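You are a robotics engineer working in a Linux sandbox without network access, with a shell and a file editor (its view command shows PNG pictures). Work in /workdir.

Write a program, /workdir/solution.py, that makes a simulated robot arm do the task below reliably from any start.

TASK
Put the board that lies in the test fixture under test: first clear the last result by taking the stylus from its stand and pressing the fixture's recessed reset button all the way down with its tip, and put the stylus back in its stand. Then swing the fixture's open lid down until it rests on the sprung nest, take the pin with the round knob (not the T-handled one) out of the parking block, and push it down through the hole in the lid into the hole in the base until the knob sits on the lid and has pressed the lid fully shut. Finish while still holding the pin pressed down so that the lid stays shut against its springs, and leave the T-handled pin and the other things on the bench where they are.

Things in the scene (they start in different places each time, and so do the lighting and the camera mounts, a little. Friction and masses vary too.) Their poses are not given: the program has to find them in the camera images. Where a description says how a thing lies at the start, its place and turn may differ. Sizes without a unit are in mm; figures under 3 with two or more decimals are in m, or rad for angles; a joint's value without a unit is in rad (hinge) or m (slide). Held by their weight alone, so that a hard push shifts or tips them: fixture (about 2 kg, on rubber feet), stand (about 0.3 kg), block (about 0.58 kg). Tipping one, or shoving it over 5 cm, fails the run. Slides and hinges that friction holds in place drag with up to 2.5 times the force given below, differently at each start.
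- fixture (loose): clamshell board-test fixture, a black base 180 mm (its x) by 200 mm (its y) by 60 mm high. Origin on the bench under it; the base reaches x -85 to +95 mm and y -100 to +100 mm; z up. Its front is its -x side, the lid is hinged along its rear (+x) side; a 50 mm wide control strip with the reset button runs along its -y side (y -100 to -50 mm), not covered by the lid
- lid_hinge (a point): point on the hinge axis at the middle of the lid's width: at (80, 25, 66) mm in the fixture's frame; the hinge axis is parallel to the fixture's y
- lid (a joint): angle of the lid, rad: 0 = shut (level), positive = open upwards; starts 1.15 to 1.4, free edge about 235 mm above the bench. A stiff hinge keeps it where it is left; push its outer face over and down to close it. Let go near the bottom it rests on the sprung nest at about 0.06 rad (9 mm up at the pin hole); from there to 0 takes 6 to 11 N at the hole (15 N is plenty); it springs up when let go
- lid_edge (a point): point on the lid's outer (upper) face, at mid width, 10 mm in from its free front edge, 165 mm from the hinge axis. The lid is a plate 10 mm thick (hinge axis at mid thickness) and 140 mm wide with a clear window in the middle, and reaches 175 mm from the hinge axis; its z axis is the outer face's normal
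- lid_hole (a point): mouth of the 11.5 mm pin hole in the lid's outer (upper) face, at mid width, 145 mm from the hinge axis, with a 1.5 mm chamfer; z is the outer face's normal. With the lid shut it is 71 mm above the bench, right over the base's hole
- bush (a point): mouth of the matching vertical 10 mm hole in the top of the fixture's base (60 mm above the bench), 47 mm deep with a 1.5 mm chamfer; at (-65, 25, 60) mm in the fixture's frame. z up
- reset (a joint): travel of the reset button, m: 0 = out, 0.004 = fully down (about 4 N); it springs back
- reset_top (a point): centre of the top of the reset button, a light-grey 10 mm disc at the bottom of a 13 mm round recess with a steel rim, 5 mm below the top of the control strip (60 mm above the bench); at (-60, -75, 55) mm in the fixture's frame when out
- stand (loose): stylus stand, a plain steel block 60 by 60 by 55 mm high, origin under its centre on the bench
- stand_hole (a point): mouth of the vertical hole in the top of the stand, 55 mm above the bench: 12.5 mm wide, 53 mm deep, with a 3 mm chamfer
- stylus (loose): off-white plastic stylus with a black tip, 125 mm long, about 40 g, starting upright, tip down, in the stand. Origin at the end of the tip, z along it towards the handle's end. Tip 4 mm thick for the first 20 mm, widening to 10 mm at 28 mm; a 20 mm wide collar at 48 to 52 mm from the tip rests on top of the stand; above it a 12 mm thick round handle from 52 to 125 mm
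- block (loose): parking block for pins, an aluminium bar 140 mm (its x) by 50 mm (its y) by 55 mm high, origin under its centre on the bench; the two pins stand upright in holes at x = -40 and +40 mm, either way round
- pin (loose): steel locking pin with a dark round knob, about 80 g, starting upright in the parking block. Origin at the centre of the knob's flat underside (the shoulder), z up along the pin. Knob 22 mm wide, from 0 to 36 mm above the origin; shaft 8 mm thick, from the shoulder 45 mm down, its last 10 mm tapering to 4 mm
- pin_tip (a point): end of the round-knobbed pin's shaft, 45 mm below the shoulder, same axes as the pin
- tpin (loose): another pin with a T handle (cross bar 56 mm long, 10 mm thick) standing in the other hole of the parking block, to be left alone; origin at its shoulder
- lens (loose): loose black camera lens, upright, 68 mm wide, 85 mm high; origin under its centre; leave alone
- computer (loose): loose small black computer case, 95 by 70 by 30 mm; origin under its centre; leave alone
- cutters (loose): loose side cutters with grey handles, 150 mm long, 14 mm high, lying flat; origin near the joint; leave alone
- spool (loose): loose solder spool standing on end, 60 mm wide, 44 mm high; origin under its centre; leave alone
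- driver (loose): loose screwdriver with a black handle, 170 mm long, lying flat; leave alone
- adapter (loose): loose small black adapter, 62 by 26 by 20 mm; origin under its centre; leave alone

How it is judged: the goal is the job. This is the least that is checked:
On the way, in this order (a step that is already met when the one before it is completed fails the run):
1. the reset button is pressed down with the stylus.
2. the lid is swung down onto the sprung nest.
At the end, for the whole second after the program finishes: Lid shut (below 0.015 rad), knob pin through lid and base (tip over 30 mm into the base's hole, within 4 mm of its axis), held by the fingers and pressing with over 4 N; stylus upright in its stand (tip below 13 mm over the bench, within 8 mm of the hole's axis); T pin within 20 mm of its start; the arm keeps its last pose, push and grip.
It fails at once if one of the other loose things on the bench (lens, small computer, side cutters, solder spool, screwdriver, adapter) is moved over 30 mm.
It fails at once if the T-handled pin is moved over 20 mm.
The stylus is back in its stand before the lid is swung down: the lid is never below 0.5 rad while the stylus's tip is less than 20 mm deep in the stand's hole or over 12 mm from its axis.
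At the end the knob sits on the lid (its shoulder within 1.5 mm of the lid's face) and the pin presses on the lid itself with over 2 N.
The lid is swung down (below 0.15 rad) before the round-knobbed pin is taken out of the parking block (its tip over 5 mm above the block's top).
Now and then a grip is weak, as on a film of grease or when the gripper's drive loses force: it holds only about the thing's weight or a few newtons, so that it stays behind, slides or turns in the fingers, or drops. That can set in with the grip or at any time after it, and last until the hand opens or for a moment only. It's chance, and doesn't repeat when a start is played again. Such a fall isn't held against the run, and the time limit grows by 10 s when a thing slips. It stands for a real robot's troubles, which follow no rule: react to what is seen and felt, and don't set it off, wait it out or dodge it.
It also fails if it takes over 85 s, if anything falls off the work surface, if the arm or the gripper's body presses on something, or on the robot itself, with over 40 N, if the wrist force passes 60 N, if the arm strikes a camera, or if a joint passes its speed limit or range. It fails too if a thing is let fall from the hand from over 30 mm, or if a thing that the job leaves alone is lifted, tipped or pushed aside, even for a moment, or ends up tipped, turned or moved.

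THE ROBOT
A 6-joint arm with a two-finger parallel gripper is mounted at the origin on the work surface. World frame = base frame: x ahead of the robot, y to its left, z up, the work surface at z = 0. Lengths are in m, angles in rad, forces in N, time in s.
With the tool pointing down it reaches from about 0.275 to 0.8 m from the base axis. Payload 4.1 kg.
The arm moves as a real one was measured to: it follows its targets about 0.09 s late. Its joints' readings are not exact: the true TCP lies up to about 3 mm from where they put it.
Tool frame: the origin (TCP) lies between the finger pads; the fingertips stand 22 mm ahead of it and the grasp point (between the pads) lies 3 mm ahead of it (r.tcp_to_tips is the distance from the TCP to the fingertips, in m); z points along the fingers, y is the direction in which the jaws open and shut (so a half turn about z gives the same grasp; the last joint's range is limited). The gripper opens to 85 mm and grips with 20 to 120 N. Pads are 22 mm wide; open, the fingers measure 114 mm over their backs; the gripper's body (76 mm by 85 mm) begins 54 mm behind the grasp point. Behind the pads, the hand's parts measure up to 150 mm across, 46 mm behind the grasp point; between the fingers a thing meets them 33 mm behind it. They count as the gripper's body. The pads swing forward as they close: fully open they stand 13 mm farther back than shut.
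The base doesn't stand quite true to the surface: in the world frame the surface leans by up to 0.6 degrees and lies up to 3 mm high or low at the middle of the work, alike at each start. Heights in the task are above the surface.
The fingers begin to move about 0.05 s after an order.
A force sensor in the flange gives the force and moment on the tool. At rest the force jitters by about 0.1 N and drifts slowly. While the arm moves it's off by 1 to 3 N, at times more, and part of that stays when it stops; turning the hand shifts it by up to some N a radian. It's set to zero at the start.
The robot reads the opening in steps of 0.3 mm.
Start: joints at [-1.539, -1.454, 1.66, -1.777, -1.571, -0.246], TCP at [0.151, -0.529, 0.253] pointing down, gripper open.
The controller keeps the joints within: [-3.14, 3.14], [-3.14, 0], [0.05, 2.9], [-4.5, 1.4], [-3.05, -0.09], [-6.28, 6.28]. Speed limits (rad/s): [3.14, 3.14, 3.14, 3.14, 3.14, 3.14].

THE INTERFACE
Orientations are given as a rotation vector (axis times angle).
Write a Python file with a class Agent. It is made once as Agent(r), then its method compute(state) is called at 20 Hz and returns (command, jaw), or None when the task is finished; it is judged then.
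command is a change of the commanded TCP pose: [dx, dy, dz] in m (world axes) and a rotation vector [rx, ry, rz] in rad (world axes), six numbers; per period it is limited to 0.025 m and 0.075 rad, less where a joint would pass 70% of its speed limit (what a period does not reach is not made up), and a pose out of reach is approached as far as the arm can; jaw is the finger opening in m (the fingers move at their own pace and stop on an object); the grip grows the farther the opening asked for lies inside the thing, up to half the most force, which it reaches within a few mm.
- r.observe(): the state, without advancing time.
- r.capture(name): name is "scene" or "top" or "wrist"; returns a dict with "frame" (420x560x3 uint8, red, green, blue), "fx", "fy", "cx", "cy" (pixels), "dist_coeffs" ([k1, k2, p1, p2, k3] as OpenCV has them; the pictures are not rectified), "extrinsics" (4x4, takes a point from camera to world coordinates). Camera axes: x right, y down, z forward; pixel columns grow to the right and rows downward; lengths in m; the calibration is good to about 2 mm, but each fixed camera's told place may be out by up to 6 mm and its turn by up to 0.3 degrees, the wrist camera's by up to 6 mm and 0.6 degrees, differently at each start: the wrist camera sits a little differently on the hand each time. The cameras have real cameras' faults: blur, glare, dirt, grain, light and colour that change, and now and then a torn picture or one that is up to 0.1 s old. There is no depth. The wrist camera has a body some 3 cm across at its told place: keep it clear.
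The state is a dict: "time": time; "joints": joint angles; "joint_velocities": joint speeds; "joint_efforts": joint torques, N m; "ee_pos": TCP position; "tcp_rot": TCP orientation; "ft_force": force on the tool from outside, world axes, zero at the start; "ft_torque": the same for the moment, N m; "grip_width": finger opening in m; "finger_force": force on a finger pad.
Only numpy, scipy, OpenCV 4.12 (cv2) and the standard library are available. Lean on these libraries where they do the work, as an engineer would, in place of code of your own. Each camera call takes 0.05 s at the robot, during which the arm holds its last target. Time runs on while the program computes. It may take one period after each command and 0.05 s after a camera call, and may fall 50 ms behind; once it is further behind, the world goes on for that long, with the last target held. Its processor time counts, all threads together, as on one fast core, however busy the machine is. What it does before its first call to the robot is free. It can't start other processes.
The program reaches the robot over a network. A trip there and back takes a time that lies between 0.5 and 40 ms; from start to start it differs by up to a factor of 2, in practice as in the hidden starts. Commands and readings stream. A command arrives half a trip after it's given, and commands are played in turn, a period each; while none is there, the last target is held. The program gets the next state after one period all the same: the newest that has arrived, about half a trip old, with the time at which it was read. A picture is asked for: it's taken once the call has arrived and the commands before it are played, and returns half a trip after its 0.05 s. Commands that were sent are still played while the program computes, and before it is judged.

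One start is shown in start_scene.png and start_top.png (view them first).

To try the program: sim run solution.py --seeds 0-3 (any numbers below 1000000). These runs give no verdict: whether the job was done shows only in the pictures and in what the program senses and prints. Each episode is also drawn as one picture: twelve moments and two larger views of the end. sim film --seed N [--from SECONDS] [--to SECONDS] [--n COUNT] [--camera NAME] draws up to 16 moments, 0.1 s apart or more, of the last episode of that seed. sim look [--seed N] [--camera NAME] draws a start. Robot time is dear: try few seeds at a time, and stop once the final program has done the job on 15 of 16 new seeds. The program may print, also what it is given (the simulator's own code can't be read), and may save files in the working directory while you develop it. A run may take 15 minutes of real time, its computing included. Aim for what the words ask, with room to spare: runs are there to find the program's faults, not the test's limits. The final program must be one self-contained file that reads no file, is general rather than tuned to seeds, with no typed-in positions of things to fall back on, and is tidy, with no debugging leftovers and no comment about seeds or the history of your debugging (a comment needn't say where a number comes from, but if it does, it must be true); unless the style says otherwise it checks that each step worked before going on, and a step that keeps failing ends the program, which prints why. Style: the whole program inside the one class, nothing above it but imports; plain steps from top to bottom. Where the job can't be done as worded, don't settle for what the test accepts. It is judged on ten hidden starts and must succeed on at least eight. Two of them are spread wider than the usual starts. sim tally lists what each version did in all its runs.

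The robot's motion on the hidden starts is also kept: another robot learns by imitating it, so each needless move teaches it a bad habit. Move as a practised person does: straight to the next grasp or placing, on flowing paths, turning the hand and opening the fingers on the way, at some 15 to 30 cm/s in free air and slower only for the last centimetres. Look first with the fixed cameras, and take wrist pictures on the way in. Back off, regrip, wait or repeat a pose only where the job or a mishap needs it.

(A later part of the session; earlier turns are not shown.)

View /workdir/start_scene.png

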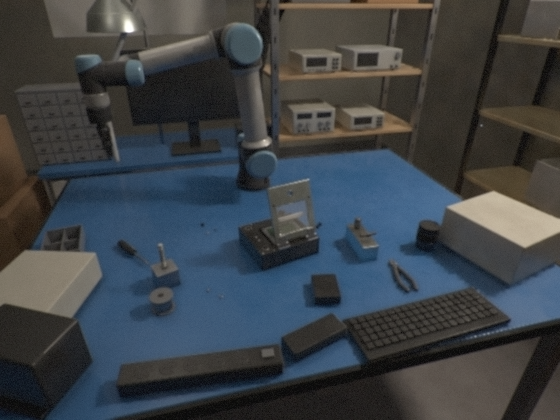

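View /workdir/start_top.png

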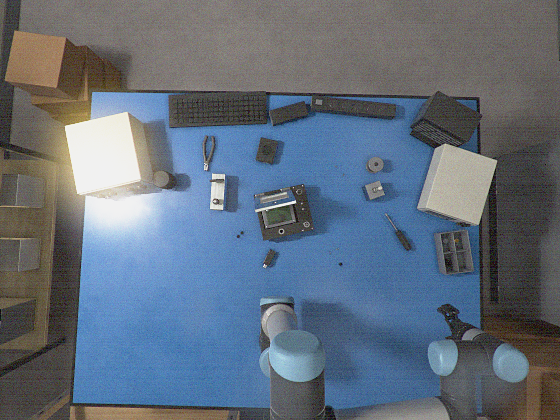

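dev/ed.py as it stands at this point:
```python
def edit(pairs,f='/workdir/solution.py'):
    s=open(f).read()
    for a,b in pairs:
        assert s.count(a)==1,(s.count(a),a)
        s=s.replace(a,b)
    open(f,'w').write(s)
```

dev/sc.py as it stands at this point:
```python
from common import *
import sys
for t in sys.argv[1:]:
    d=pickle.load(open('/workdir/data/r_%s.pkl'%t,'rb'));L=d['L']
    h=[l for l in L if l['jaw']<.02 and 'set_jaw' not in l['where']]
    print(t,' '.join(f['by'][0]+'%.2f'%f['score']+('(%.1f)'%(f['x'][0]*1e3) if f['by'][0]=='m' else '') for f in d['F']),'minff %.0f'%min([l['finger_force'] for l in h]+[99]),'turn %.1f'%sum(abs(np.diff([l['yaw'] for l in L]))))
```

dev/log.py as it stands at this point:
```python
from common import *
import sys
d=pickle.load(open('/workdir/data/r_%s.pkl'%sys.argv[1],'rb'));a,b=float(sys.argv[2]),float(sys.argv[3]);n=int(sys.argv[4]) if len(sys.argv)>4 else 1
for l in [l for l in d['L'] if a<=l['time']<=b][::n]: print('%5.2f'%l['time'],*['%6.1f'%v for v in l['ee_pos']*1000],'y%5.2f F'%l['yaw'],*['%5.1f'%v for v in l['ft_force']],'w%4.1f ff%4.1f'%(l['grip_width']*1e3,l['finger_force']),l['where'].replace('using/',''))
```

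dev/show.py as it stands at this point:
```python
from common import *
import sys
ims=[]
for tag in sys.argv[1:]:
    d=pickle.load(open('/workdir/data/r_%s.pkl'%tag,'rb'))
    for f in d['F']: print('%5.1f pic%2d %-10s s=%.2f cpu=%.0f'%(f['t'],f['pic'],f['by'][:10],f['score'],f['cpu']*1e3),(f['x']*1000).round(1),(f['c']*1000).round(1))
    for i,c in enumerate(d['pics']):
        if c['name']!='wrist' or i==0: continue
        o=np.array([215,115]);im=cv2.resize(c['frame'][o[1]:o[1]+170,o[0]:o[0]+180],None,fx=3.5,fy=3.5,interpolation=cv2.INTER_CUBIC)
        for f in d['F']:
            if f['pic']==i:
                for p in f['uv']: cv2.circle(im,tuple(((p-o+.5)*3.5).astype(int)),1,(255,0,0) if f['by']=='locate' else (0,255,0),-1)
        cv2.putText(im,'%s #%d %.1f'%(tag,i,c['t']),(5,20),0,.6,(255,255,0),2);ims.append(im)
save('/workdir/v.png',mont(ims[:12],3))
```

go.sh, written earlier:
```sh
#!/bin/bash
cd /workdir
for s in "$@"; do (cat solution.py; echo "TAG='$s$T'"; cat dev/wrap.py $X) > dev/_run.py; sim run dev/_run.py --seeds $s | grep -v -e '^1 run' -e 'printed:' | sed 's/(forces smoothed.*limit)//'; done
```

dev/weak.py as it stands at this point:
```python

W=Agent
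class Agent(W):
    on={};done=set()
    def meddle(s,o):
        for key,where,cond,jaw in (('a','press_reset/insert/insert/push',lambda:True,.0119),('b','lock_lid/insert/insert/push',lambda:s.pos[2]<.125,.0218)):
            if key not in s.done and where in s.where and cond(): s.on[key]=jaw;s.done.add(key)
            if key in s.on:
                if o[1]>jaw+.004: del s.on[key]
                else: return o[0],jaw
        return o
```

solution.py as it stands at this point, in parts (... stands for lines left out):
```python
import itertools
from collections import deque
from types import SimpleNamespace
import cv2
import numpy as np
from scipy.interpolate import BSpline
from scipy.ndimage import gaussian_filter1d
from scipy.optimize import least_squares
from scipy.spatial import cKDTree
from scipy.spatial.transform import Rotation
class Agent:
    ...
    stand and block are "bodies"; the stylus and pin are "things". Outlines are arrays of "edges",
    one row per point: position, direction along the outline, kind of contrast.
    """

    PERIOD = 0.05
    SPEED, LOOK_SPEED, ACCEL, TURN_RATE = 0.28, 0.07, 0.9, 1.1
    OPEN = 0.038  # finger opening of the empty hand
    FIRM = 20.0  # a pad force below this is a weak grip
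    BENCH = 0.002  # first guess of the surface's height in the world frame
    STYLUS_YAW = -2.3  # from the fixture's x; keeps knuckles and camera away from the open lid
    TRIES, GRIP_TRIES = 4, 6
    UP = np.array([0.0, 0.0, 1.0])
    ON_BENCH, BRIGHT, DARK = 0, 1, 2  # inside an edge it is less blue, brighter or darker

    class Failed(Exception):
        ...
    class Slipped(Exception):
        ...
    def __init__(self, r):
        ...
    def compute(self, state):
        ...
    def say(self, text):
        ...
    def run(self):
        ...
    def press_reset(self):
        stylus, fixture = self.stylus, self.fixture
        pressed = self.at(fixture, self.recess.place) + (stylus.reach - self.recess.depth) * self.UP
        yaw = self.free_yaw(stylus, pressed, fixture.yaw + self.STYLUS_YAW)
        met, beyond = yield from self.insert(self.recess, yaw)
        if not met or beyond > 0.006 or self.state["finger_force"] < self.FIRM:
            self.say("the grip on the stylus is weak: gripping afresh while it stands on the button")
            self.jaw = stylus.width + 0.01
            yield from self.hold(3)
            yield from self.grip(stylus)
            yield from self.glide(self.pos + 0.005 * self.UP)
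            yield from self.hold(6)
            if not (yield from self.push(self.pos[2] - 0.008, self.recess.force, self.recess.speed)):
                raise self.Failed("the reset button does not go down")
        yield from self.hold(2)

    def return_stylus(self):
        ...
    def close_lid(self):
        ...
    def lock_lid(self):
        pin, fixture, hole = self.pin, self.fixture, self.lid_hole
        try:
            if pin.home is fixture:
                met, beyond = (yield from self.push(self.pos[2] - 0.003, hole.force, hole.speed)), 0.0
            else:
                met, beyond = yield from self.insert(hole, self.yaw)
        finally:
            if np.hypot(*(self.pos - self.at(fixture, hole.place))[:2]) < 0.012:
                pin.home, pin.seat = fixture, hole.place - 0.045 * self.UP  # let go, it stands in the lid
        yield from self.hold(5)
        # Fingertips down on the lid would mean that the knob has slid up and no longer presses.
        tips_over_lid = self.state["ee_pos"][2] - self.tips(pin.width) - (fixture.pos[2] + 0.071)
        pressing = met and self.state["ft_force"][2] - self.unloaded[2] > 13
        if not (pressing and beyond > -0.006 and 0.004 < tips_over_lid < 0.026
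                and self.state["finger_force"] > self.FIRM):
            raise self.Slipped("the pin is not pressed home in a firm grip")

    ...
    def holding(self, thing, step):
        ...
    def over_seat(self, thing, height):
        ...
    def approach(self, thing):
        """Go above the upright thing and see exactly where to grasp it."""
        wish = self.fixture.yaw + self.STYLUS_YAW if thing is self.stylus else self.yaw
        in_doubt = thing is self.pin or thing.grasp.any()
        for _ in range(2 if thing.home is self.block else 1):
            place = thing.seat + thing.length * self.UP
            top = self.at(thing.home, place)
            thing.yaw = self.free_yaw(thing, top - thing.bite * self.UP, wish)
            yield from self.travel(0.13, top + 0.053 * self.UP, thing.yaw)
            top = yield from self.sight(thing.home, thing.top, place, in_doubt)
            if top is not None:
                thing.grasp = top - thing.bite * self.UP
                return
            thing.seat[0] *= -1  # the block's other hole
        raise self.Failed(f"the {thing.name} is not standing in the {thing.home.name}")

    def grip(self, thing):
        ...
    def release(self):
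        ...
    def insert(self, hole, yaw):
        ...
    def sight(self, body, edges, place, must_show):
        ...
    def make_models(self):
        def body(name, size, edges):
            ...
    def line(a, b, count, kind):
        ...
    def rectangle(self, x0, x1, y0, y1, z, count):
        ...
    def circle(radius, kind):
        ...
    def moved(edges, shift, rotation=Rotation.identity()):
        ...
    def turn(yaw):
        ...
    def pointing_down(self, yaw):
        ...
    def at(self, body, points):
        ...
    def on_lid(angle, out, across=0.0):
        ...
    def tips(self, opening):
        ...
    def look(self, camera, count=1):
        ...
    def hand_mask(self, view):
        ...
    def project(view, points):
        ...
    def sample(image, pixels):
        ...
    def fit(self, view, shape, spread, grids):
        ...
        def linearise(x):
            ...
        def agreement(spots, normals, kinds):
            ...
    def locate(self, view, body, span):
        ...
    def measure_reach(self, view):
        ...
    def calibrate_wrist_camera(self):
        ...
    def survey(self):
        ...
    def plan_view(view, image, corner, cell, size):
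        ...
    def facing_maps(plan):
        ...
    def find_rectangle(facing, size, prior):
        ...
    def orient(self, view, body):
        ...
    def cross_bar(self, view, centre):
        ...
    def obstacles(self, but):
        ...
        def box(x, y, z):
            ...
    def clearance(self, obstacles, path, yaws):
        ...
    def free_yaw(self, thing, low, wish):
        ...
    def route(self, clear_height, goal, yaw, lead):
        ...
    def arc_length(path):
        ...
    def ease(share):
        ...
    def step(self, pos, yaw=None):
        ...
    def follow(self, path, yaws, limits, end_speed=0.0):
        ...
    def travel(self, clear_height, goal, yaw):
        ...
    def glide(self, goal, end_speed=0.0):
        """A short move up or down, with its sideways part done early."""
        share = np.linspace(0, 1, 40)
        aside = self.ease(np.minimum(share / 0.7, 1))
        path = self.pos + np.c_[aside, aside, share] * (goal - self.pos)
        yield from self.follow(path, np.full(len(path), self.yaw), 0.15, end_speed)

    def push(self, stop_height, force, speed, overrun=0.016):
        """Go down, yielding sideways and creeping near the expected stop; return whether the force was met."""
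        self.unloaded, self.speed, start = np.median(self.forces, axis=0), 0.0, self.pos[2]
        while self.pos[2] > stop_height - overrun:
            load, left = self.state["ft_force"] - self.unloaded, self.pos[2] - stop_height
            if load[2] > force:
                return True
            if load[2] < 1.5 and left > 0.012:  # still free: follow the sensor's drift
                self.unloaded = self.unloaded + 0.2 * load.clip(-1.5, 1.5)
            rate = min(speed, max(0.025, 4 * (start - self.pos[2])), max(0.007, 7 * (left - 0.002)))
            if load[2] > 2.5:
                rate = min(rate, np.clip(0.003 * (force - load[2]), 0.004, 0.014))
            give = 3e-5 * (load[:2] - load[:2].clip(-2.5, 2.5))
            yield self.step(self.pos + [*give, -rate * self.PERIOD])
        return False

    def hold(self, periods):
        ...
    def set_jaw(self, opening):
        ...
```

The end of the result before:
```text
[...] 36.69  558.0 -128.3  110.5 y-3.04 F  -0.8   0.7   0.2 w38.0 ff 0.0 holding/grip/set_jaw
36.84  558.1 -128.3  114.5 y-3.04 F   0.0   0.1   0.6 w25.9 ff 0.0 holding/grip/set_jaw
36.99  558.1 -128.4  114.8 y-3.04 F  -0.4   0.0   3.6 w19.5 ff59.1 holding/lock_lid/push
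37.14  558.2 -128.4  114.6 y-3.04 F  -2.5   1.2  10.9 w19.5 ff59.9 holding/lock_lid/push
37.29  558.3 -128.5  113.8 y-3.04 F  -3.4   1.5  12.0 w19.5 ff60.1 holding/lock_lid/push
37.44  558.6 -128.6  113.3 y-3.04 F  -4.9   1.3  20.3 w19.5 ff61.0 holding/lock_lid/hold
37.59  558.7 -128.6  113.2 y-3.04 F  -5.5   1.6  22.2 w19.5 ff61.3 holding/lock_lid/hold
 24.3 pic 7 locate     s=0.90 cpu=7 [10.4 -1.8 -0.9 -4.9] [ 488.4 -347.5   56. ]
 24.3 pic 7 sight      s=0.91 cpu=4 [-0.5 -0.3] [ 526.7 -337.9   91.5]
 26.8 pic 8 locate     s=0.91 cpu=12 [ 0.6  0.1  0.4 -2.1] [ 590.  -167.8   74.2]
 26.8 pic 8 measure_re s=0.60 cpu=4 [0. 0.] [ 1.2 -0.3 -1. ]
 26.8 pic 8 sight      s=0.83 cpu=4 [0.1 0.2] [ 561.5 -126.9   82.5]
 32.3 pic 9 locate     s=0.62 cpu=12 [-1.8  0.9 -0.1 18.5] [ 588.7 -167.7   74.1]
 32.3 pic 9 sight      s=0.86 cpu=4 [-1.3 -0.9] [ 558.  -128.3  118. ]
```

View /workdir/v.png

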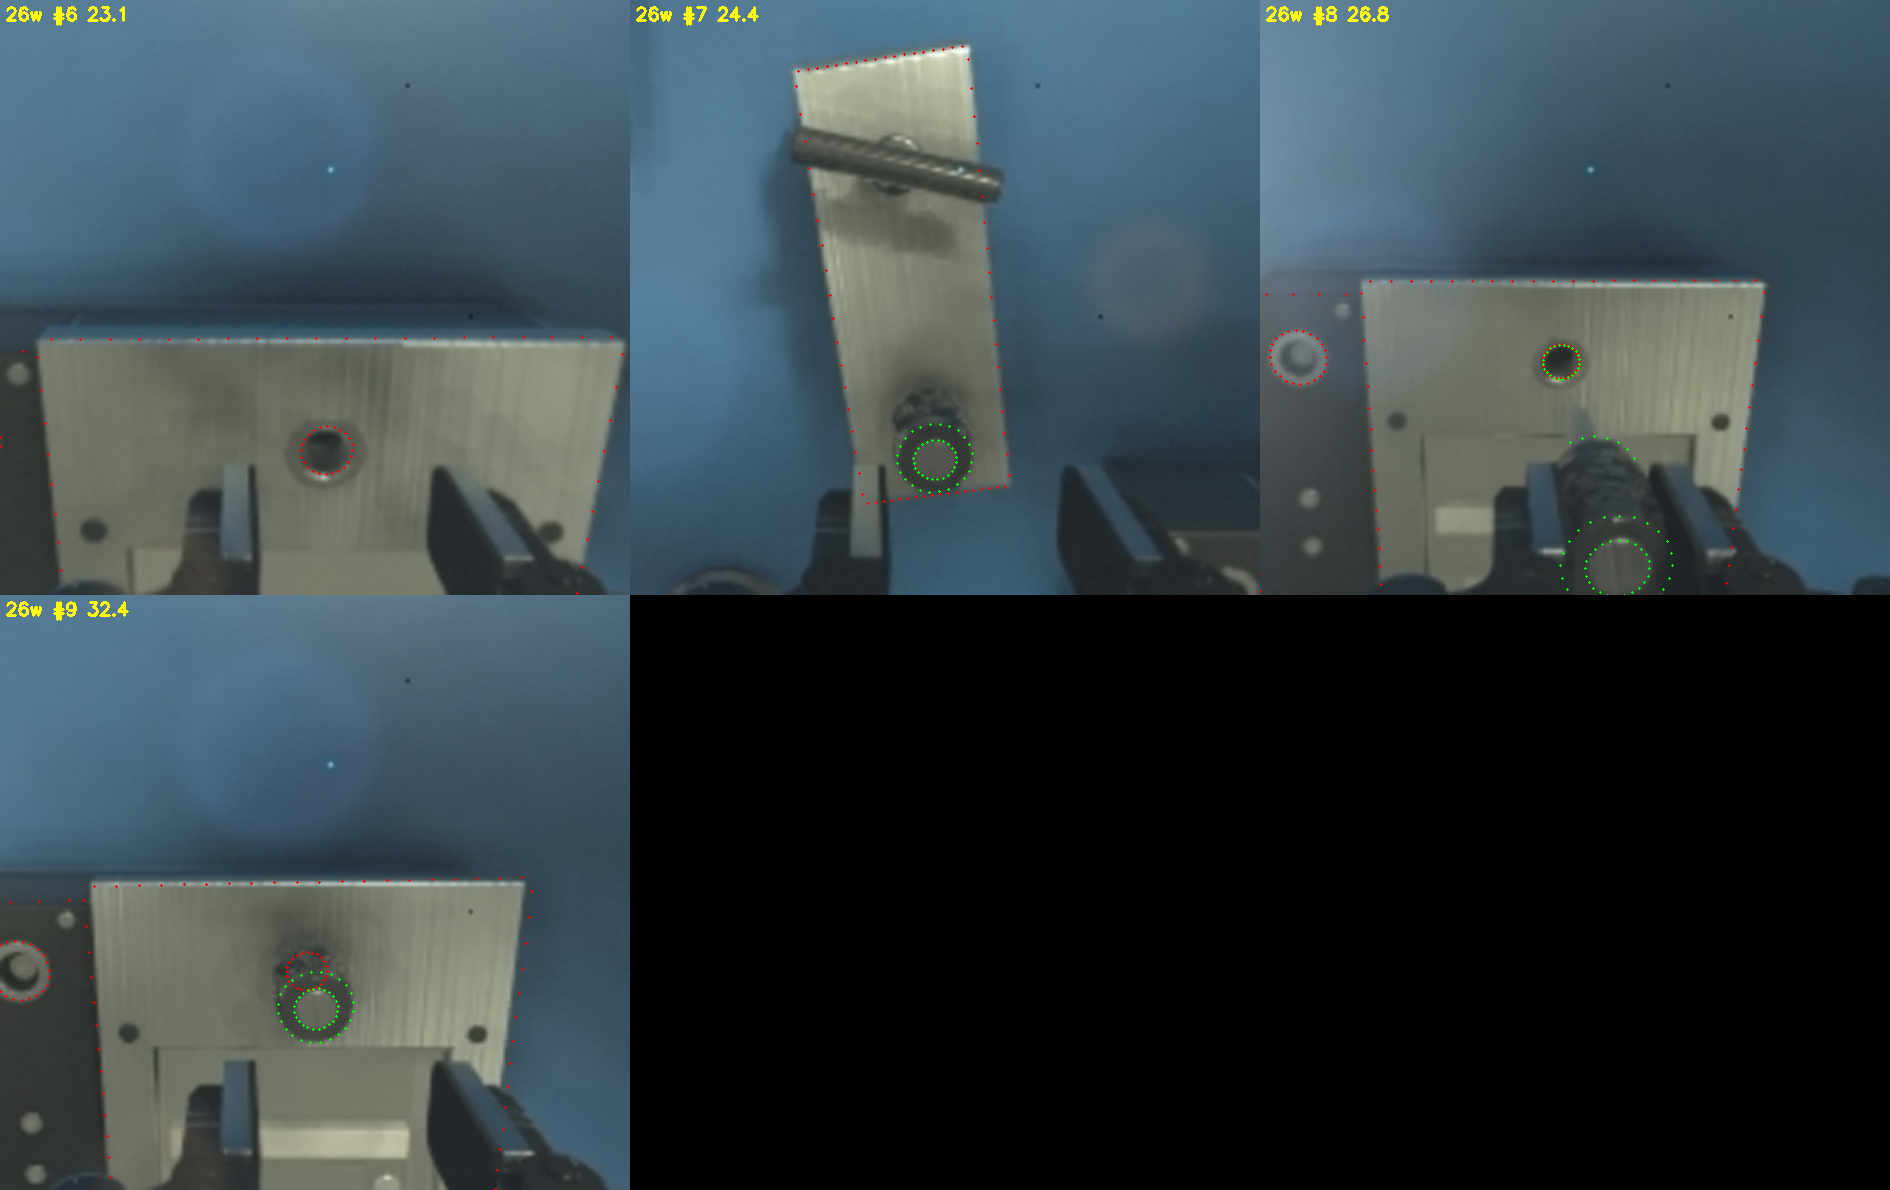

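```bash
cd /workdir/dev; python3 - <<'E'
from ed import edit
edit([
("FIRM = 20.0","FIRM = 40.0"),("overrun=0.016","overrun=0.01"),
("""            yield from self.glide(self.pos + 0.005 * self.UP)
""","""            stylus.reach -= max(beyond, 0.0)
            yield from self.glide(self.pos + 0.003 * self.UP)
"""),
("self.push(self.pos[2] - 0.008, self.recess","self.push(self.pos[2] - 0.006, self.recess"),
("self.push(self.pos[2] - 0.003, hole","self.push(self.pos[2] - 0.004, hole"),
("""                pin.home, pin.seat = fixture, hole.place - 0.045 * self.UP  # let go, it stands in the lid
""","""                # From here on, a pin that slips is left standing in the lid and is gripped again there.
                pin.home, pin.seat = fixture, hole.place - 0.045 * self.UP
                pin.grasp = np.r_[self.pos[:2], fixture.pos[2] + 0.108]
"""),
])
E
cat > mis.py <<'E'

W=Agent
class Agent(W):
    n={}
    PLAN={'27m':[('press_reset/insert/insert/travel',lambda s:s.pos[2]>.225,.01198,4),('lock_lid/insert/insert/travel',lambda s:s.pos[2]>.2,.02198,4)],
          '28m':[('return_stylus/insert/insert/push',lambda s:s.pos[2]<.15,.014,5),('lock_lid/insert/insert/push',lambda s:s.pos[2]<.15,.024,5)],
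          '29m':[('press_reset/insert/insert/travel',lambda s:s.pos[2]>.225,.016,6)]}[TAG]
    def meddle(s,o):
        for where,cond,jaw,k in s.PLAN:
            if where not in s.n and where in s.where and cond(s): s.n[where]=k
            if s.n.get(where,0)>0: s.n[where]-=1;return o[0],jaw
        return o
E
X=dev/mis.py T=m ./go.sh 27 28 29;  X=dev/weak.py T=w ./go.sh 8; python3 sc.py 27m 28m 29m 8w
```

```text
seed 27: ran (26.52 s, 0.22 s of it while the program computed)
  peaks : {'wrist_N': 11.12, 'joint_speed': 0.47}
    20.9 s: the pin slipped out of the fingers
    25.2 s: giving up: the pin is not standing in the block 1/2.4/r101.5 1/-1.6/r101.5 gap 76.0 F [-0.8  0.8  0.1]
seed 27 drawn, picture: /workdir/pics/film_64_27.png
seed 28: ran (24.61 s, 0.23 s of it while the program computed)
  peaks : {'wrist_N': 24.88, 'joint_speed': 0.5}
    3.5 s: the grip on the stylus is weak
    10.3 s: the grip on the stylus is weak
    20.3 s: the pin slipped out of the fingers
    23.3 s: done: the pin holds the lid shut 1/-1.1/r102.0 gap 13.1 F [-7.3  0.4 23.6]
seed 28 drawn, picture: /workdir/pics/film_65_28.png
seed 29: ran (8.21 s, 0.24 s of it while the program computed)
  peaks : {'wrist_N': 2.96, 'joint_speed': 0.51}
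    4.5 s: the stylus slipped out of the fingers
    6.8 s: giving up: the stylus is not standing in the stand gap 121.0 F [ 0.9 -3.4  0.2]
seed 29 drawn, picture: /workdir/pics/film_66_29.png
seed 8: ran (27.95 s, 0.21 s of it while the program computed)
  peaks : {'wrist_N': 20.94, 'joint_speed': 0.51}
    7.5 s: the grip on the stylus is weak: gripping afresh while it stands on the button
    12.8 s: the grip on the stylus is weak
    25.3 s: the grip on the pin is weak
    26.6 s: done: the pin holds the lid shut 0/9.2/r100.5 0/8.8/r76.1 gap 14.8 F [-3.1  1.4 20.4]
seed 8 drawn, picture: /workdir/pics/film_67_8.png
27m c0.97 l0.36 l0.90 l0.44 l0.62 l0.94 l0.94 l0.88 s0.86 l0.93 s0.99 l0.87 s0.56 l0.96 l0.92 s0.79 l0.94 s0.08 l0.94 s0.08 l0.95 s0.12 l0.90 s0.19 l0.95 s0.23 l0.92 s0.19 minff 0 turn 3.0
28m c0.96 l0.40 l0.94 l0.53 l0.62 l0.92 l0.95 l0.74 s0.79 l0.82 s0.99 l0.71 s0.61 l0.72 s0.80 l0.89 l0.97 s0.80 l0.89 m0.56(-1.4) s0.95 l0.65 s0.73 minff 0 turn 2.1
29m c0.97 l0.37 l0.96 l0.56 l0.66 l0.93 l0.93 l0.65 s0.93 l0.72 s0.07 l0.71 s0.32 l0.71 s0.09 minff 0 turn 1.1
8w c0.81 l0.65 l0.40 l0.92 l0.40 l0.96 l0.96 l0.64 s0.94 l0.91 s0.99 l0.65 s0.66 l0.89 l0.99 s0.80 l0.96 m0.72(-0.9) s0.92 minff 2 turn 2.1
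```

```bash
cd /workdir; python3 -c "
import cv2,numpy as np
cv2.imwrite('v.png',np.vstack([cv2.imread('pics/'+f)[675:] for f in ('film_64_27.png','film_66_29.png','film_67_8.png')]))"; python3 dev/log.py 8w 7.3 14 4; python3 dev/log.py 8w 24.5 27 3
```

View /workdir/v.png

```text
 7.30  489.9 -136.1  146.2 y-2.14 F  -1.2   3.3   3.7 w11.9 ff 2.2 holding/press_reset/insert/insert/push
 7.50  489.9 -136.1  144.8 y-2.14 F  -1.5   3.2   5.4 w11.9 ff 2.2 holding/press_reset/hold
 7.70  489.7 -136.0  143.9 y-2.14 F  -1.2   3.1   1.0 w21.9 ff 0.0 holding/press_reset/grip/set_jaw
 7.90  489.7 -136.0  143.9 y-2.14 F  -1.4   3.2   1.3 w10.6 ff58.4 holding/press_reset/glide/follow
 8.10  489.7 -136.0  146.2 y-2.14 F  -2.2   2.6   0.9 w10.6 ff58.4 holding/press_reset/hold
 8.30  489.7 -136.0  146.8 y-2.14 F  -1.1   2.7  -0.8 w10.6 ff58.4 holding/press_reset/hold
 8.50  489.8 -136.0  145.6 y-2.14 F  -1.8   3.1  -0.6 w10.6 ff58.4 holding/press_reset/push
 8.70  489.7 -136.1  143.3 y-2.14 F  -1.6   3.0   1.5 w10.6 ff58.4 holding/press_reset/push
 8.90  489.7 -136.0  142.0 y-2.14 F  -1.8   4.5   1.9 w10.6 ff58.5 holding/press_reset/push
 9.10  489.8 -136.1  140.6 y-2.14 F  -1.3   3.2   2.8 w10.6 ff58.6 holding/press_reset/push
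 9.30  489.9 -136.1  139.3 y-2.14 F  -2.3   4.3   6.4 w10.6 ff59.0 holding/press_reset/push
 9.50  490.0 -136.2  138.6 y-2.14 F  -3.9   4.8  11.1 w10.6 ff59.5 holding/return_stylus/insert/insert/travel/follow
 9.70  489.7 -136.0  144.2 y-2.14 F  -1.5   2.1  -1.4 w10.6 ff58.4 holding/return_stylus/insert/insert/travel/follow
 9.90  489.4 -137.5  177.4 y-2.14 F  -0.0   3.6   0.1 w10.6 ff58.4 holding/return_stylus/insert/insert/travel/follow
10.10  481.4 -165.3  207.3 y-2.14 F  -1.2   4.7  -0.1 w10.6 ff58.4 holding/return_stylus/insert/insert/travel/follow
10.30  466.5 -215.9  217.5 y-2.14 F  -0.6   4.1  -0.2 w10.6 ff58.4 holding/return_stylus/insert/insert/travel/follow
10.50  451.1 -268.1  218.4 y-2.14 F  -2.3   3.8  -0.9 w10.6 ff58.4 holding/return_stylus/insert/insert/travel/follow
10.70  435.7 -320.3  218.4 y-2.14 F  -1.6   3.6  -0.9 w10.6 ff58.4 holding/return_stylus/insert/insert/travel/follow
10.90  422.4 -365.5  217.5 y-2.14 F  -1.7   1.9  -0.1 w10.6 ff58.4 holding/return_stylus/insert/insert/travel/follow
11.10  418.1 -379.8  198.0 y-2.14 F  -1.0   3.2  -1.9 w10.6 ff58.4 holding/return_stylus/insert/insert/glide/follow
11.36  417.9 -380.3  176.2 y-2.14 F  -1.0   1.7  -0.9 w10.6 ff58.4 holding/return_stylus/insert/insert/glide/follow
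11.56  417.5 -380.4  151.1 y-2.14 F   0.1   2.7  -1.5 w10.6 ff58.4 holding/return_stylus/insert/insert/push
11.76  417.5 -380.4  142.8 y-2.14 F  -1.5   3.3   0.2 w10.6 ff58.4 holding/return_stylus/insert/insert/push
11.96  417.6 -380.5  137.7 y-2.14 F  -0.7   2.9  -0.1 w10.6 ff58.4 holding/return_stylus/insert/insert/push
12.16  417.6 -380.5  129.3 y-2.14 F  -2.5   3.3   0.3 w10.6 ff58.4 holding/return_stylus/insert/insert/push
12.36  417.6 -380.5  117.4 y-2.14 F  -0.8   2.9   0.7 w10.6 ff58.4 holding/return_stylus/insert/insert/push
12.56  417.6 -380.6  105.4 y-2.14 F  -0.9   2.9   0.2 w10.6 ff58.4 holding/return_stylus/insert/insert/push
12.76  417.6 -380.5   96.9 y-2.14 F  -0.2   2.5  -0.2 w10.6 ff58.4 holding/return_stylus/insert/insert/push
12.96  417.5 -380.5   95.3 y-2.14 F  -1.0   3.3  -0.0 w24.0 ff 0.0 holding/release/set_jaw
13.16  417.5 -380.4   96.2 y-2.14 F  -0.5   3.5  -0.8 w38.0 ff 0.0 close_lid
13.36  417.4 -380.3  115.9 y-2.14 F  -1.2   2.9  -2.2 w38.0 ff 0.0 close_lid
13.56  418.1 -380.1  162.3 y-2.15 F  -1.0   2.3  -0.0 w38.0 ff 0.0 close_lid
13.76  431.7 -357.9  199.2 y-2.21 F  -1.1   3.4   0.7 w38.0 ff 0.0 close_lid
13.96  457.2 -316.5  225.2 y-2.31 F  -1.9   2.5  -0.1 w38.0 ff 0.0 close_lid
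24.54  469.1  -38.4  101.1 y-3.39 F  -0.3   5.6  10.6 w21.9 ff 5.0 holding/lock_lid/insert/insert/push
24.69  469.1  -38.5  100.1 y-3.39 F  -0.2   5.6  10.7 w21.9 ff 5.1 holding/lock_lid/insert/insert/push
24.84  469.1  -38.5   99.1 y-3.39 F  -0.5   5.3  11.2 w21.9 ff 5.2 holding/lock_lid/insert/insert/push
24.99  469.1  -38.5   98.1 y-3.39 F   0.5   5.9  11.4 w21.9 ff 5.4 holding/lock_lid/insert/insert/push
25.14  469.1  -38.5   97.0 y-3.39 F  -0.1   5.6  10.9 w21.9 ff 5.5 holding/lock_lid/insert/insert/push
25.29  469.1  -38.5   96.0 y-3.39 F  -0.9   5.5  12.3 w21.9 ff 6.2 holding/lock_lid/insert/insert/push
25.44  468.9  -38.8   95.0 y-3.39 F  -0.1   0.9   6.1 w26.4 ff 3.0 holding/release/set_jaw
25.59  468.6  -38.3   94.4 y-3.39 F   0.8   5.8   0.7 w38.0 ff 0.3 holding/glide/follow
25.74  468.4  -38.1   99.4 y-3.39 F  -0.3   7.1  -0.5 w38.0 ff 0.0 holding/glide/follow
25.89  468.7  -38.2  109.5 y-3.39 F   0.7   7.3  -0.1 w38.0 ff 0.0 holding/grip/set_jaw
26.04  468.7  -38.2  110.7 y-3.39 F  -0.5   7.1   6.7 w19.8 ff59.9 holding/grip/set_jaw
26.19  468.8  -38.2  110.8 y-3.39 F  -0.2   6.4   4.5 w19.8 ff58.7 holding/lock_lid/push
26.34  469.0  -38.3  110.0 y-3.39 F  -1.3   7.6  12.5 w19.8 ff59.6 holding/lock_lid/push
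26.49  469.2  -38.4  109.6 y-3.39 F  -2.9   8.2  20.7 w19.8 ff60.6 holding/lock_lid/hold
26.64  469.3  -38.4  109.6 y-3.39 F  -3.0   8.0  20.7 w19.8 ff60.6
```

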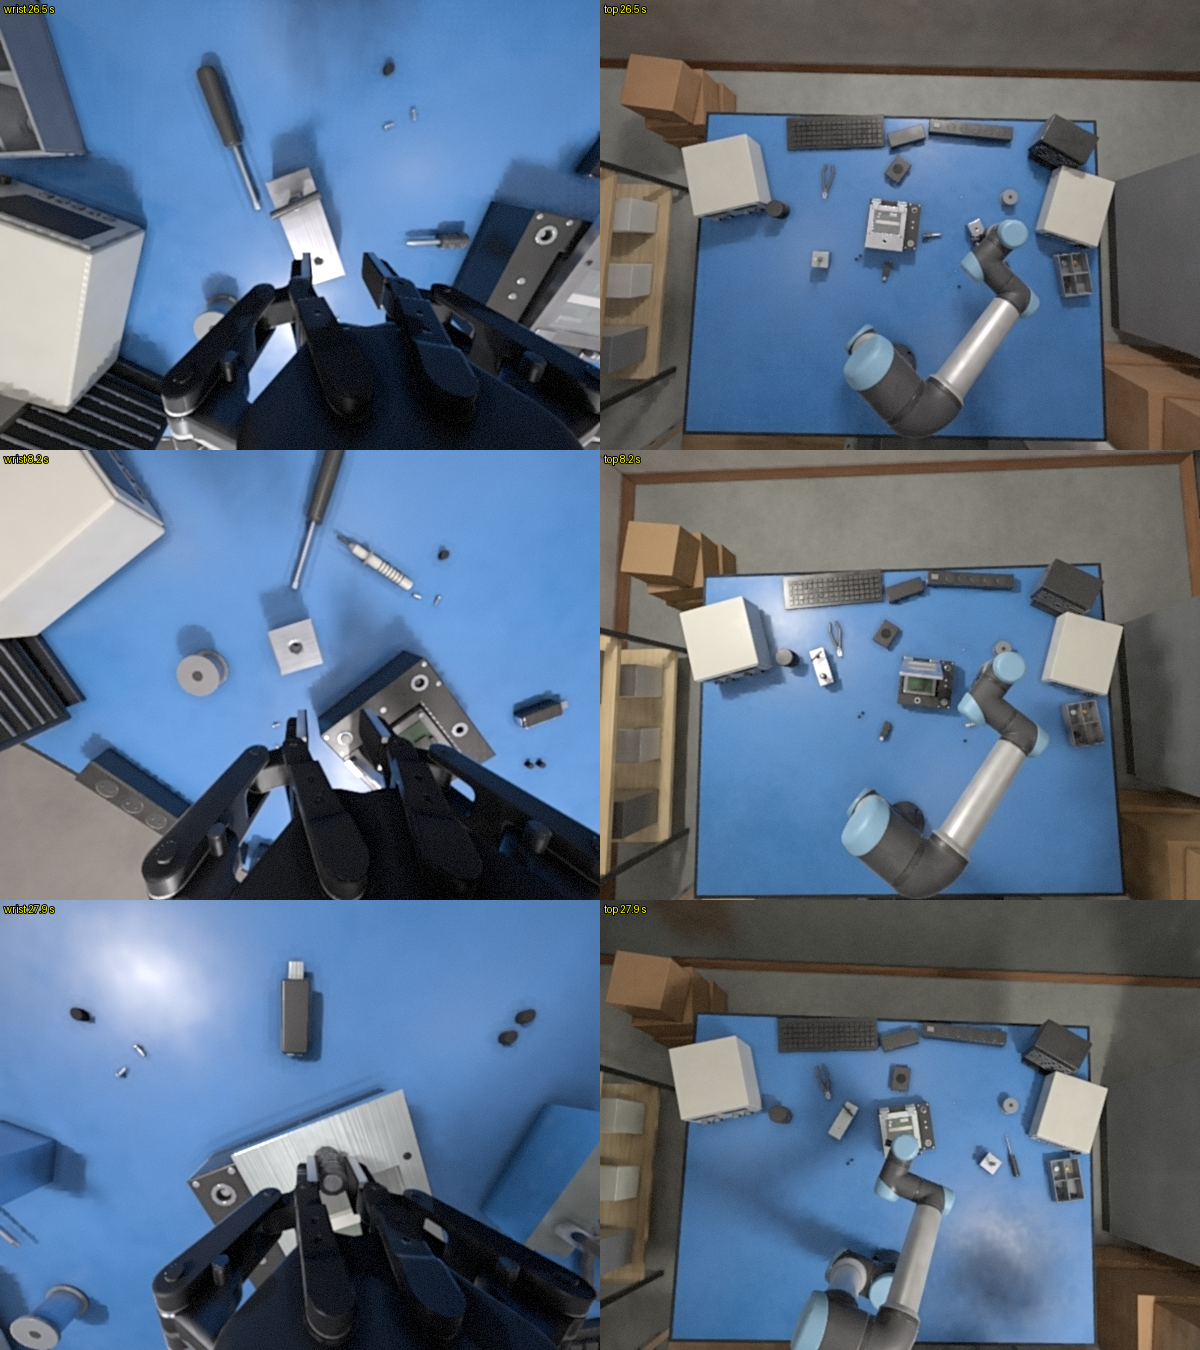

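```bash
cd /workdir/dev; python3 - <<'E'
from ed import edit
edit([
("""        in_doubt = thing is self.pin or thing.grasp.any()
        for _ in range(2 if thing.home is self.block else 1):
            place = thing.seat + thing.length * self.UP
""","""        is_pin, taken_before = thing is self.pin, thing.grasp.any()
        seats = [thing.seat]
        if is_pin and not taken_before:
            seats.append(thing.seat * [-1, 1, 1])  # the block's other hole
        for seat in seats:
            thing.seat, place = seat, seat + thing.length * self.UP
"""),
("place, in_doubt)","place, is_pin or taken_before)"),
("            thing.seat[0] *= -1  # the block's other hole\n",""),
])
E
cd ..; sim run solution.py --seeds 1000-1007 | sed 's/(forces smoothed.*limit)//' | grep -v -e printed -e drawn
```

```text
seed 1000: ran (22.9 s, 0.27 s of it while the program computed)
  peaks : {'wrist_N': 24.41, 'joint_speed': 0.48}
    21.6 s: done: the pin holds the lid shut
seed 1001: ran (22.28 s, 0.23 s of it while the program computed)
  peaks : {'wrist_N': 20.61, 'joint_speed': 0.43}
    21.0 s: done: the pin holds the lid shut
seed 1002: ran (26.2 s, 0.26 s of it while the program computed)
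  peaks : {'wrist_N': 23.92, 'joint_speed': 0.41}
    24.9 s: done: the pin holds the lid shut
seed 1003: ran (23.52 s, 0.28 s of it while the program computed)
  peaks : {'wrist_N': 19.63, 'joint_speed': 0.43}
    22.2 s: done: the pin holds the lid shut
seed 1004: ran (25.85 s, 0.17 s of it while the program computed)
  peaks : {'wrist_N': 21.75, 'joint_speed': 0.43}
    24.5 s: done: the pin holds the lid shut
seed 1005: ran (26.95 s, 0.22 s of it while the program computed)
  peaks : {'wrist_N': 20.78, 'joint_speed': 0.38}
    25.6 s: done: the pin holds the lid shut
seed 1006: ran (24.57 s, 0.23 s of it while the program computed)
  peaks : {'wrist_N': 22.86, 'joint_speed': 0.49}
    23.3 s: done: the pin holds the lid shut
seed 1007: ran (22.97 s, 0.23 s of it while the program computed)
  peaks : {'wrist_N': 20.78, 'joint_speed': 0.49}
    9.3 s: the grip on the stylus is weak
    21.7 s: done: the pin holds the lid shut
8 run
```

```bash
cd /workdir; python3 dev/log.py 8w 12.6 13.0; sim run solution.py --seeds 1008-1015 | sed 's/(forces smoothed.*limit)//' | grep -v -e printed -e drawn; python3 -c "
import cv2,numpy as np,glob
a=[cv2.imread(glob.glob('pics/film_*_%d.png'%s)[0])[675:] for s in range(1000,1016)]
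a=[np.hstack([x[150:330,210:430],x[140:320,740:1060]]) for x in a]
a+=[a[0]*0]*2
cv2.imwrite('v.png',cv2.resize(np.vstack([np.hstack(a[i:i+3]) for i in range(0,18,3)]),None,fx=1.2,fy=1.2,interpolation=cv2.INTER_CUBIC))"
```

View /workdir/v.png

```text
12.61  417.6 -380.5  102.5 y-2.14 F  -1.1   2.4  -0.1 w10.6 ff58.4 holding/return_stylus/insert/insert/push
12.66  417.6 -380.5  100.0 y-2.14 F  -1.5   2.8   0.5 w10.6 ff58.4 holding/return_stylus/insert/insert/push
12.71  417.5 -380.5   98.2 y-2.14 F  -0.7   2.4  -0.6 w10.6 ff58.4 holding/return_stylus/insert/insert/push
12.76  417.6 -380.5   96.9 y-2.14 F  -0.2   2.5  -0.2 w10.6 ff58.4 holding/return_stylus/insert/insert/push
12.81  417.5 -380.5   96.1 y-2.14 F  -0.8   2.8  -0.3 w11.6 ff13.6 holding/release/set_jaw
12.86  417.5 -380.5   95.6 y-2.14 F  -0.9   2.7  -0.4 w11.9 ff 3.6 holding/release/set_jaw
12.91  417.5 -380.5   95.4 y-2.14 F  -1.1   3.5  -0.2 w16.6 ff 0.0 holding/release/set_jaw
12.96  417.5 -380.5   95.3 y-2.14 F  -1.0   3.3  -0.0 w24.0 ff 0.0 holding/release/set_jaw
seed 1008: ran (23.11 s, 0.21 s of it while the program computed)
  peaks : {'wrist_N': 21.48, 'joint_speed': 0.43}
    21.8 s: done: the pin holds the lid shut
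seed 1009: ran (22.99 s, 0.24 s of it while the program computed)
  peaks : {'wrist_N': 22.19, 'joint_speed': 0.48}
    21.7 s: done: the pin holds the lid shut
seed 1010: ran (27.82 s, 0.23 s of it while the program computed)
  peaks : {'wrist_N': 31.25, 'joint_speed': 0.45}
    7.9 s: the grip on the stylus is weak: gripping afresh while it stands on the button
    24.5 s: the pin is not pressed home in a firm grip
    26.5 s: done: the pin holds the lid shut
seed 1011: ran (22.33 s, 0.23 s of it while the program computed)
  peaks : {'wrist_N': 20.4, 'joint_speed': 0.47}
    21.0 s: done: the pin holds the lid shut
seed 1012: ran (25.27 s, 0.22 s of it while the program computed)
  peaks : {'wrist_N': 20.73, 'joint_speed': 0.38}
    24.0 s: done: the pin holds the lid shut
seed 1013: ran (26.04 s, 0.24 s of it while the program computed)
  peaks : {'wrist_N': 24.72, 'joint_speed': 0.38}
    24.7 s: done: the pin holds the lid shut
seed 1014: ran (26.07 s, 0.17 s of it while the program computed)
  peaks : {'wrist_N': 26.04, 'joint_speed': 0.41}
    3.5 s: the grip on the stylus is weak
    18.3 s: the grip on the pin is weak
    24.8 s: done: the pin holds the lid shut
seed 1015: ran (22.76 s, 0.16 s of it while the program computed)
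  peaks : {'wrist_N': 21.51, 'joint_speed': 0.46}
    21.4 s: done: the pin holds the lid shut
8 run
```

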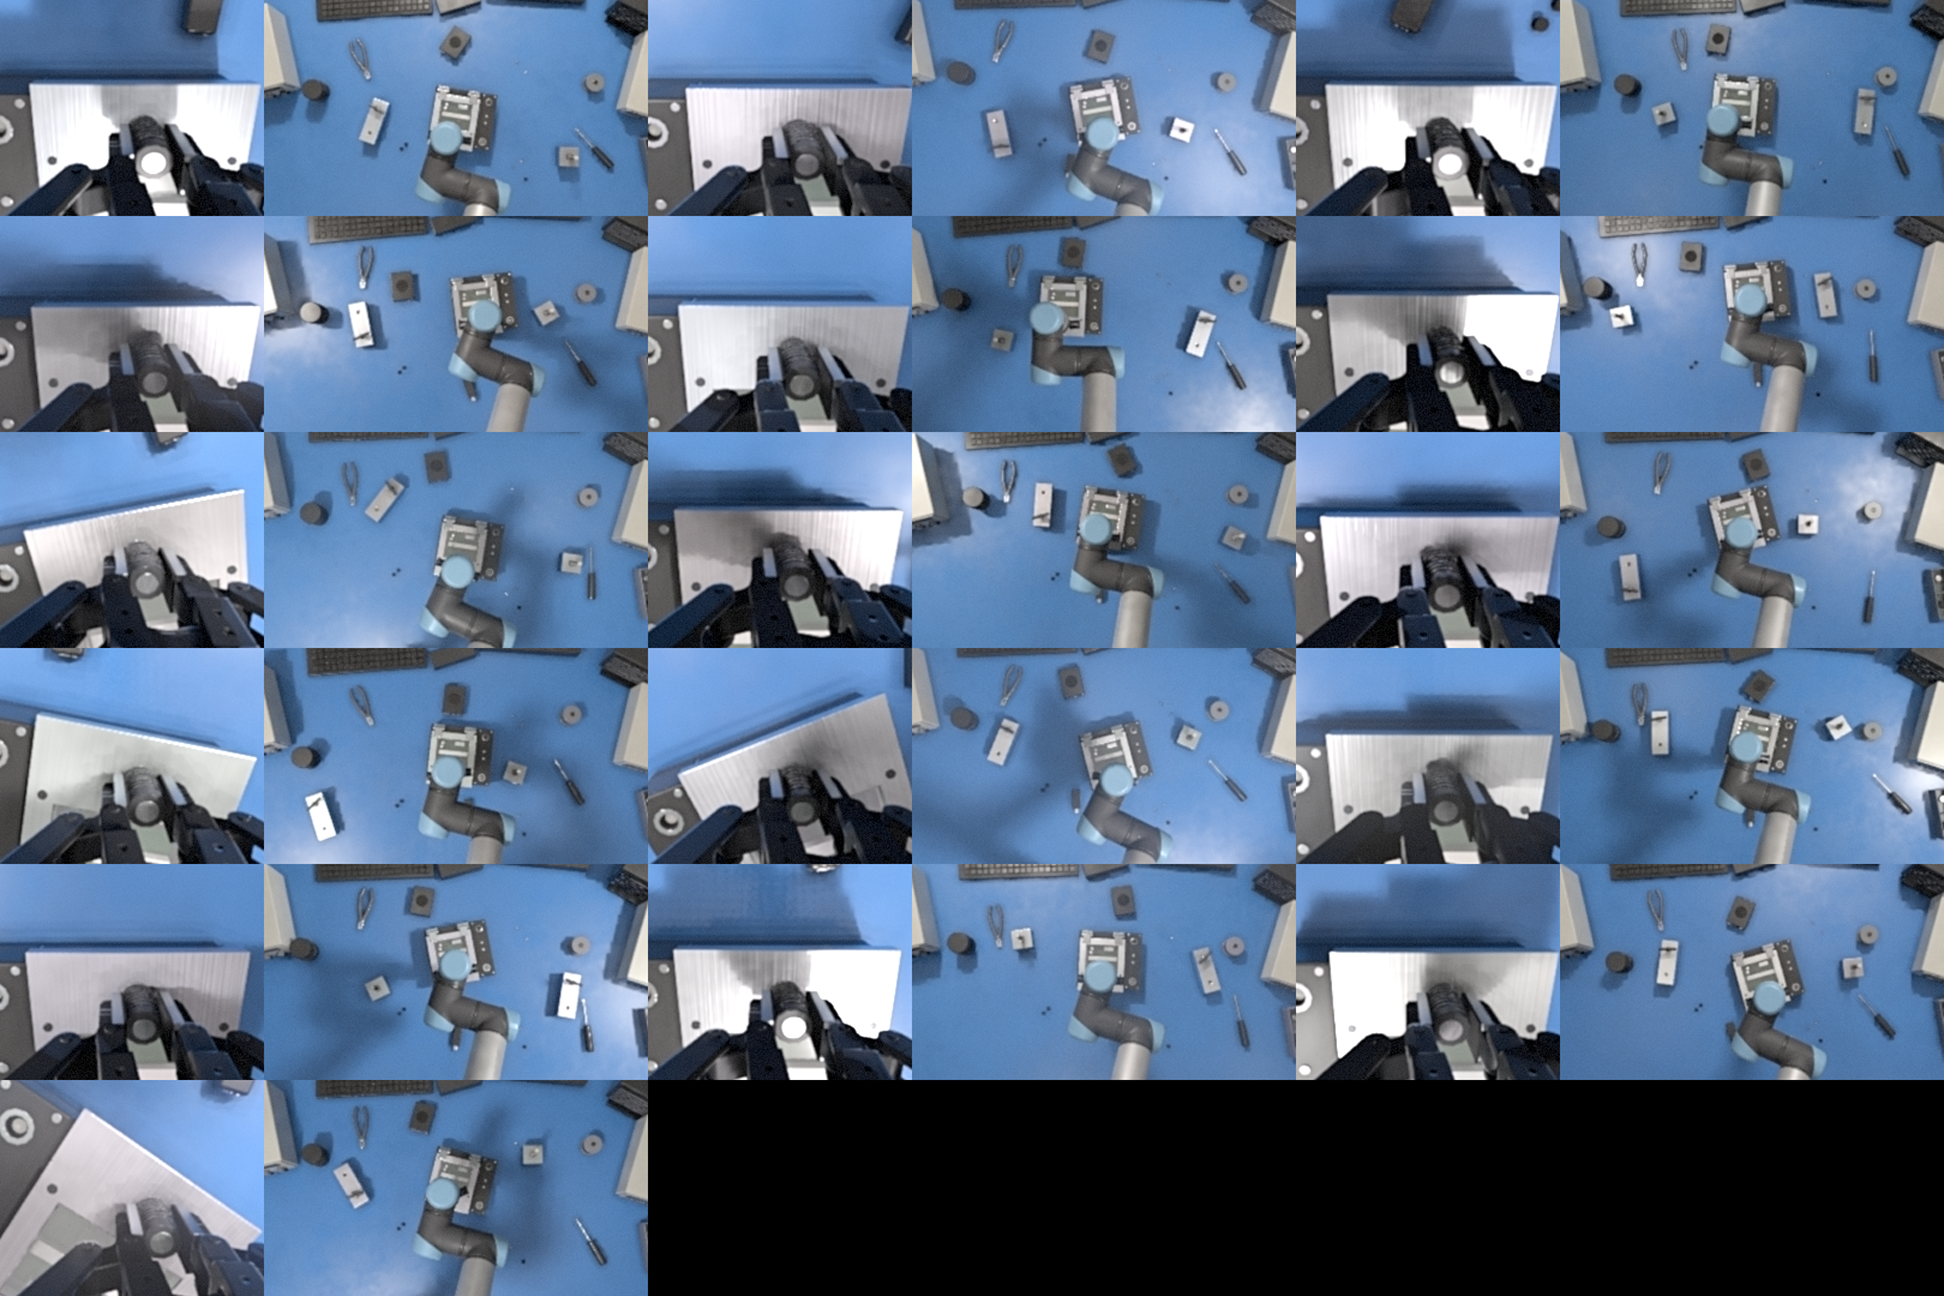

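```bash
cd /workdir; sim film --seed 1010 --from 5.2 --to 8.2 --n 6 --camera wrist; cp pics/$(ls -t pics|head -1) v2.png; dev/go.sh 1010; python3 dev/show.py 1010 | tail -12; sim tally | tail -8; python3 -m pyflakes solution.py 2>/dev/null; wc -l solution.py
```

View /workdir/v2.png

```text
picture: /workdir/pics/part_1_1010.png
seed 1010: ran (22.37 s, 0.17 s of it while the program computed)
  peaks : {'wrist_N': 23.01, 'joint_speed': 0.45}
    21.1 s: done: the pin holds the lid shut 1/-2.2/r100.0 1/-3.1/r100.0 1/-0.4/r75.6 gap 9.5 F [-4.5  1.9 23.2]
seed 1010 drawn, picture: /workdir/pics/film_84_1010.png
  2.5 pic 3 locate     s=0.65 cpu=12 [  7.7  -0.8  -0.2 -19.9] [ 577.6 -299.2   56.8]
  2.5 pic 3 sight      s=0.91 cpu=4 [-1.8 -0.3] [ 575.8 -299.5  133.8]
  5.0 pic 4 locate     s=0.91 cpu=12 [ 5.5  0.7  0.5 -6.1] [494.  -80.   62.4]
  5.0 pic 4 sight      s=0.99 cpu=4 [0.  0.2] [ 472.6 -153.5   62.4]
  7.7 pic 5 locate     s=0.62 cpu=12 [-2.3  1.1 -0.1  1.9] [ 575.3 -298.1   56.7]
  7.7 pic 5 sight      s=0.58 cpu=7 [-0.6  0.5] [ 574.7 -297.6   56.7]
 13.4 pic 6 locate     s=0.90 cpu=12 [-2.1  0.4 -0.1  4.2] [474.9 -94.   73.6]
 15.2 pic 7 locate     s=0.98 cpu=12 [3.4 3.1 0.5 1. ] [551.8 294.2  57.5]
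 15.2 pic 7 sight      s=0.79 cpu=4 [-0.6 -0.3] [513.7 308.   93. ]
 18.2 pic 8 locate     s=0.94 cpu=15 [ 0.2  0.5 -0.1 -0.8] [475.1 -93.5  73.5]
 18.2 pic 8 measure_re s=0.67 cpu=8 [-1.4  0. ] [ 1.2 -0.3  0.4]
 18.2 pic 8 sight      s=0.96 cpu=4 [ 0.4 -0. ] [441.  -57.5  81.9]
version 28, dev/_run.py: 1 runs, on seeds 25; peak wrist force 20 N, highest fall 0 mm, largest shift of a thing to be left alone 0 mm
version 29, dev/_run.py: 1 runs, on seeds 26; peak wrist force 24 N, highest fall 3 mm, largest shift of a thing to be left alone 0 mm
version 30, dev/_run.py: 1 runs, on seeds 27; peak wrist force 11 N, highest fall 75 mm, largest shift of a thing to be left alone 0 mm
version 31, dev/_run.py: 1 runs, on seeds 28; peak wrist force 25 N, highest fall 25 mm, largest shift of a thing to be left alone 0 mm
version 32, dev/_run.py: 1 runs, on seeds 29; peak wrist force 3 N, highest fall 38 mm, largest shift of a thing to be left alone 0 mm
version 33, dev/_run.py: 1 runs, on seeds 8; peak wrist force 21 N, highest fall 3 mm, largest shift of a thing to be left alone 0 mm
version 34, solution.py as it stands: 16 runs, on seeds 1000-1015; peak wrist force 31 N, highest fall 2 mm, largest shift of a thing to be left alone 0 mm
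version 35, dev/_run.py: 1 runs, on seeds 1010; peak wrist force 23 N, highest fall 0 mm, largest shift of a thing to be left alone 0 mm
684 solution.py
```

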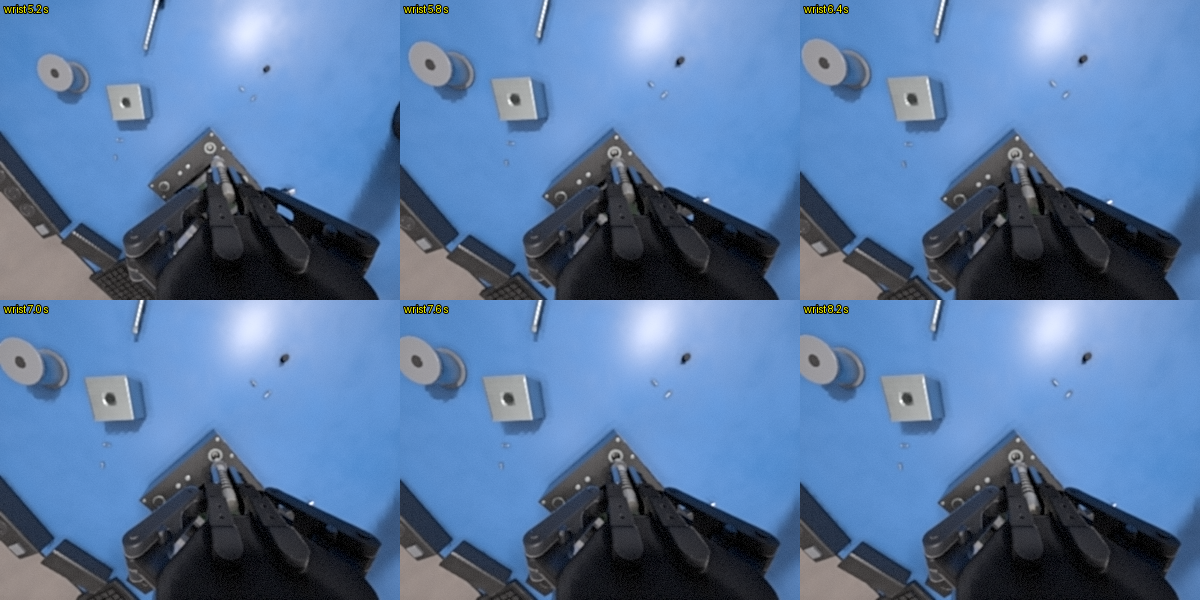

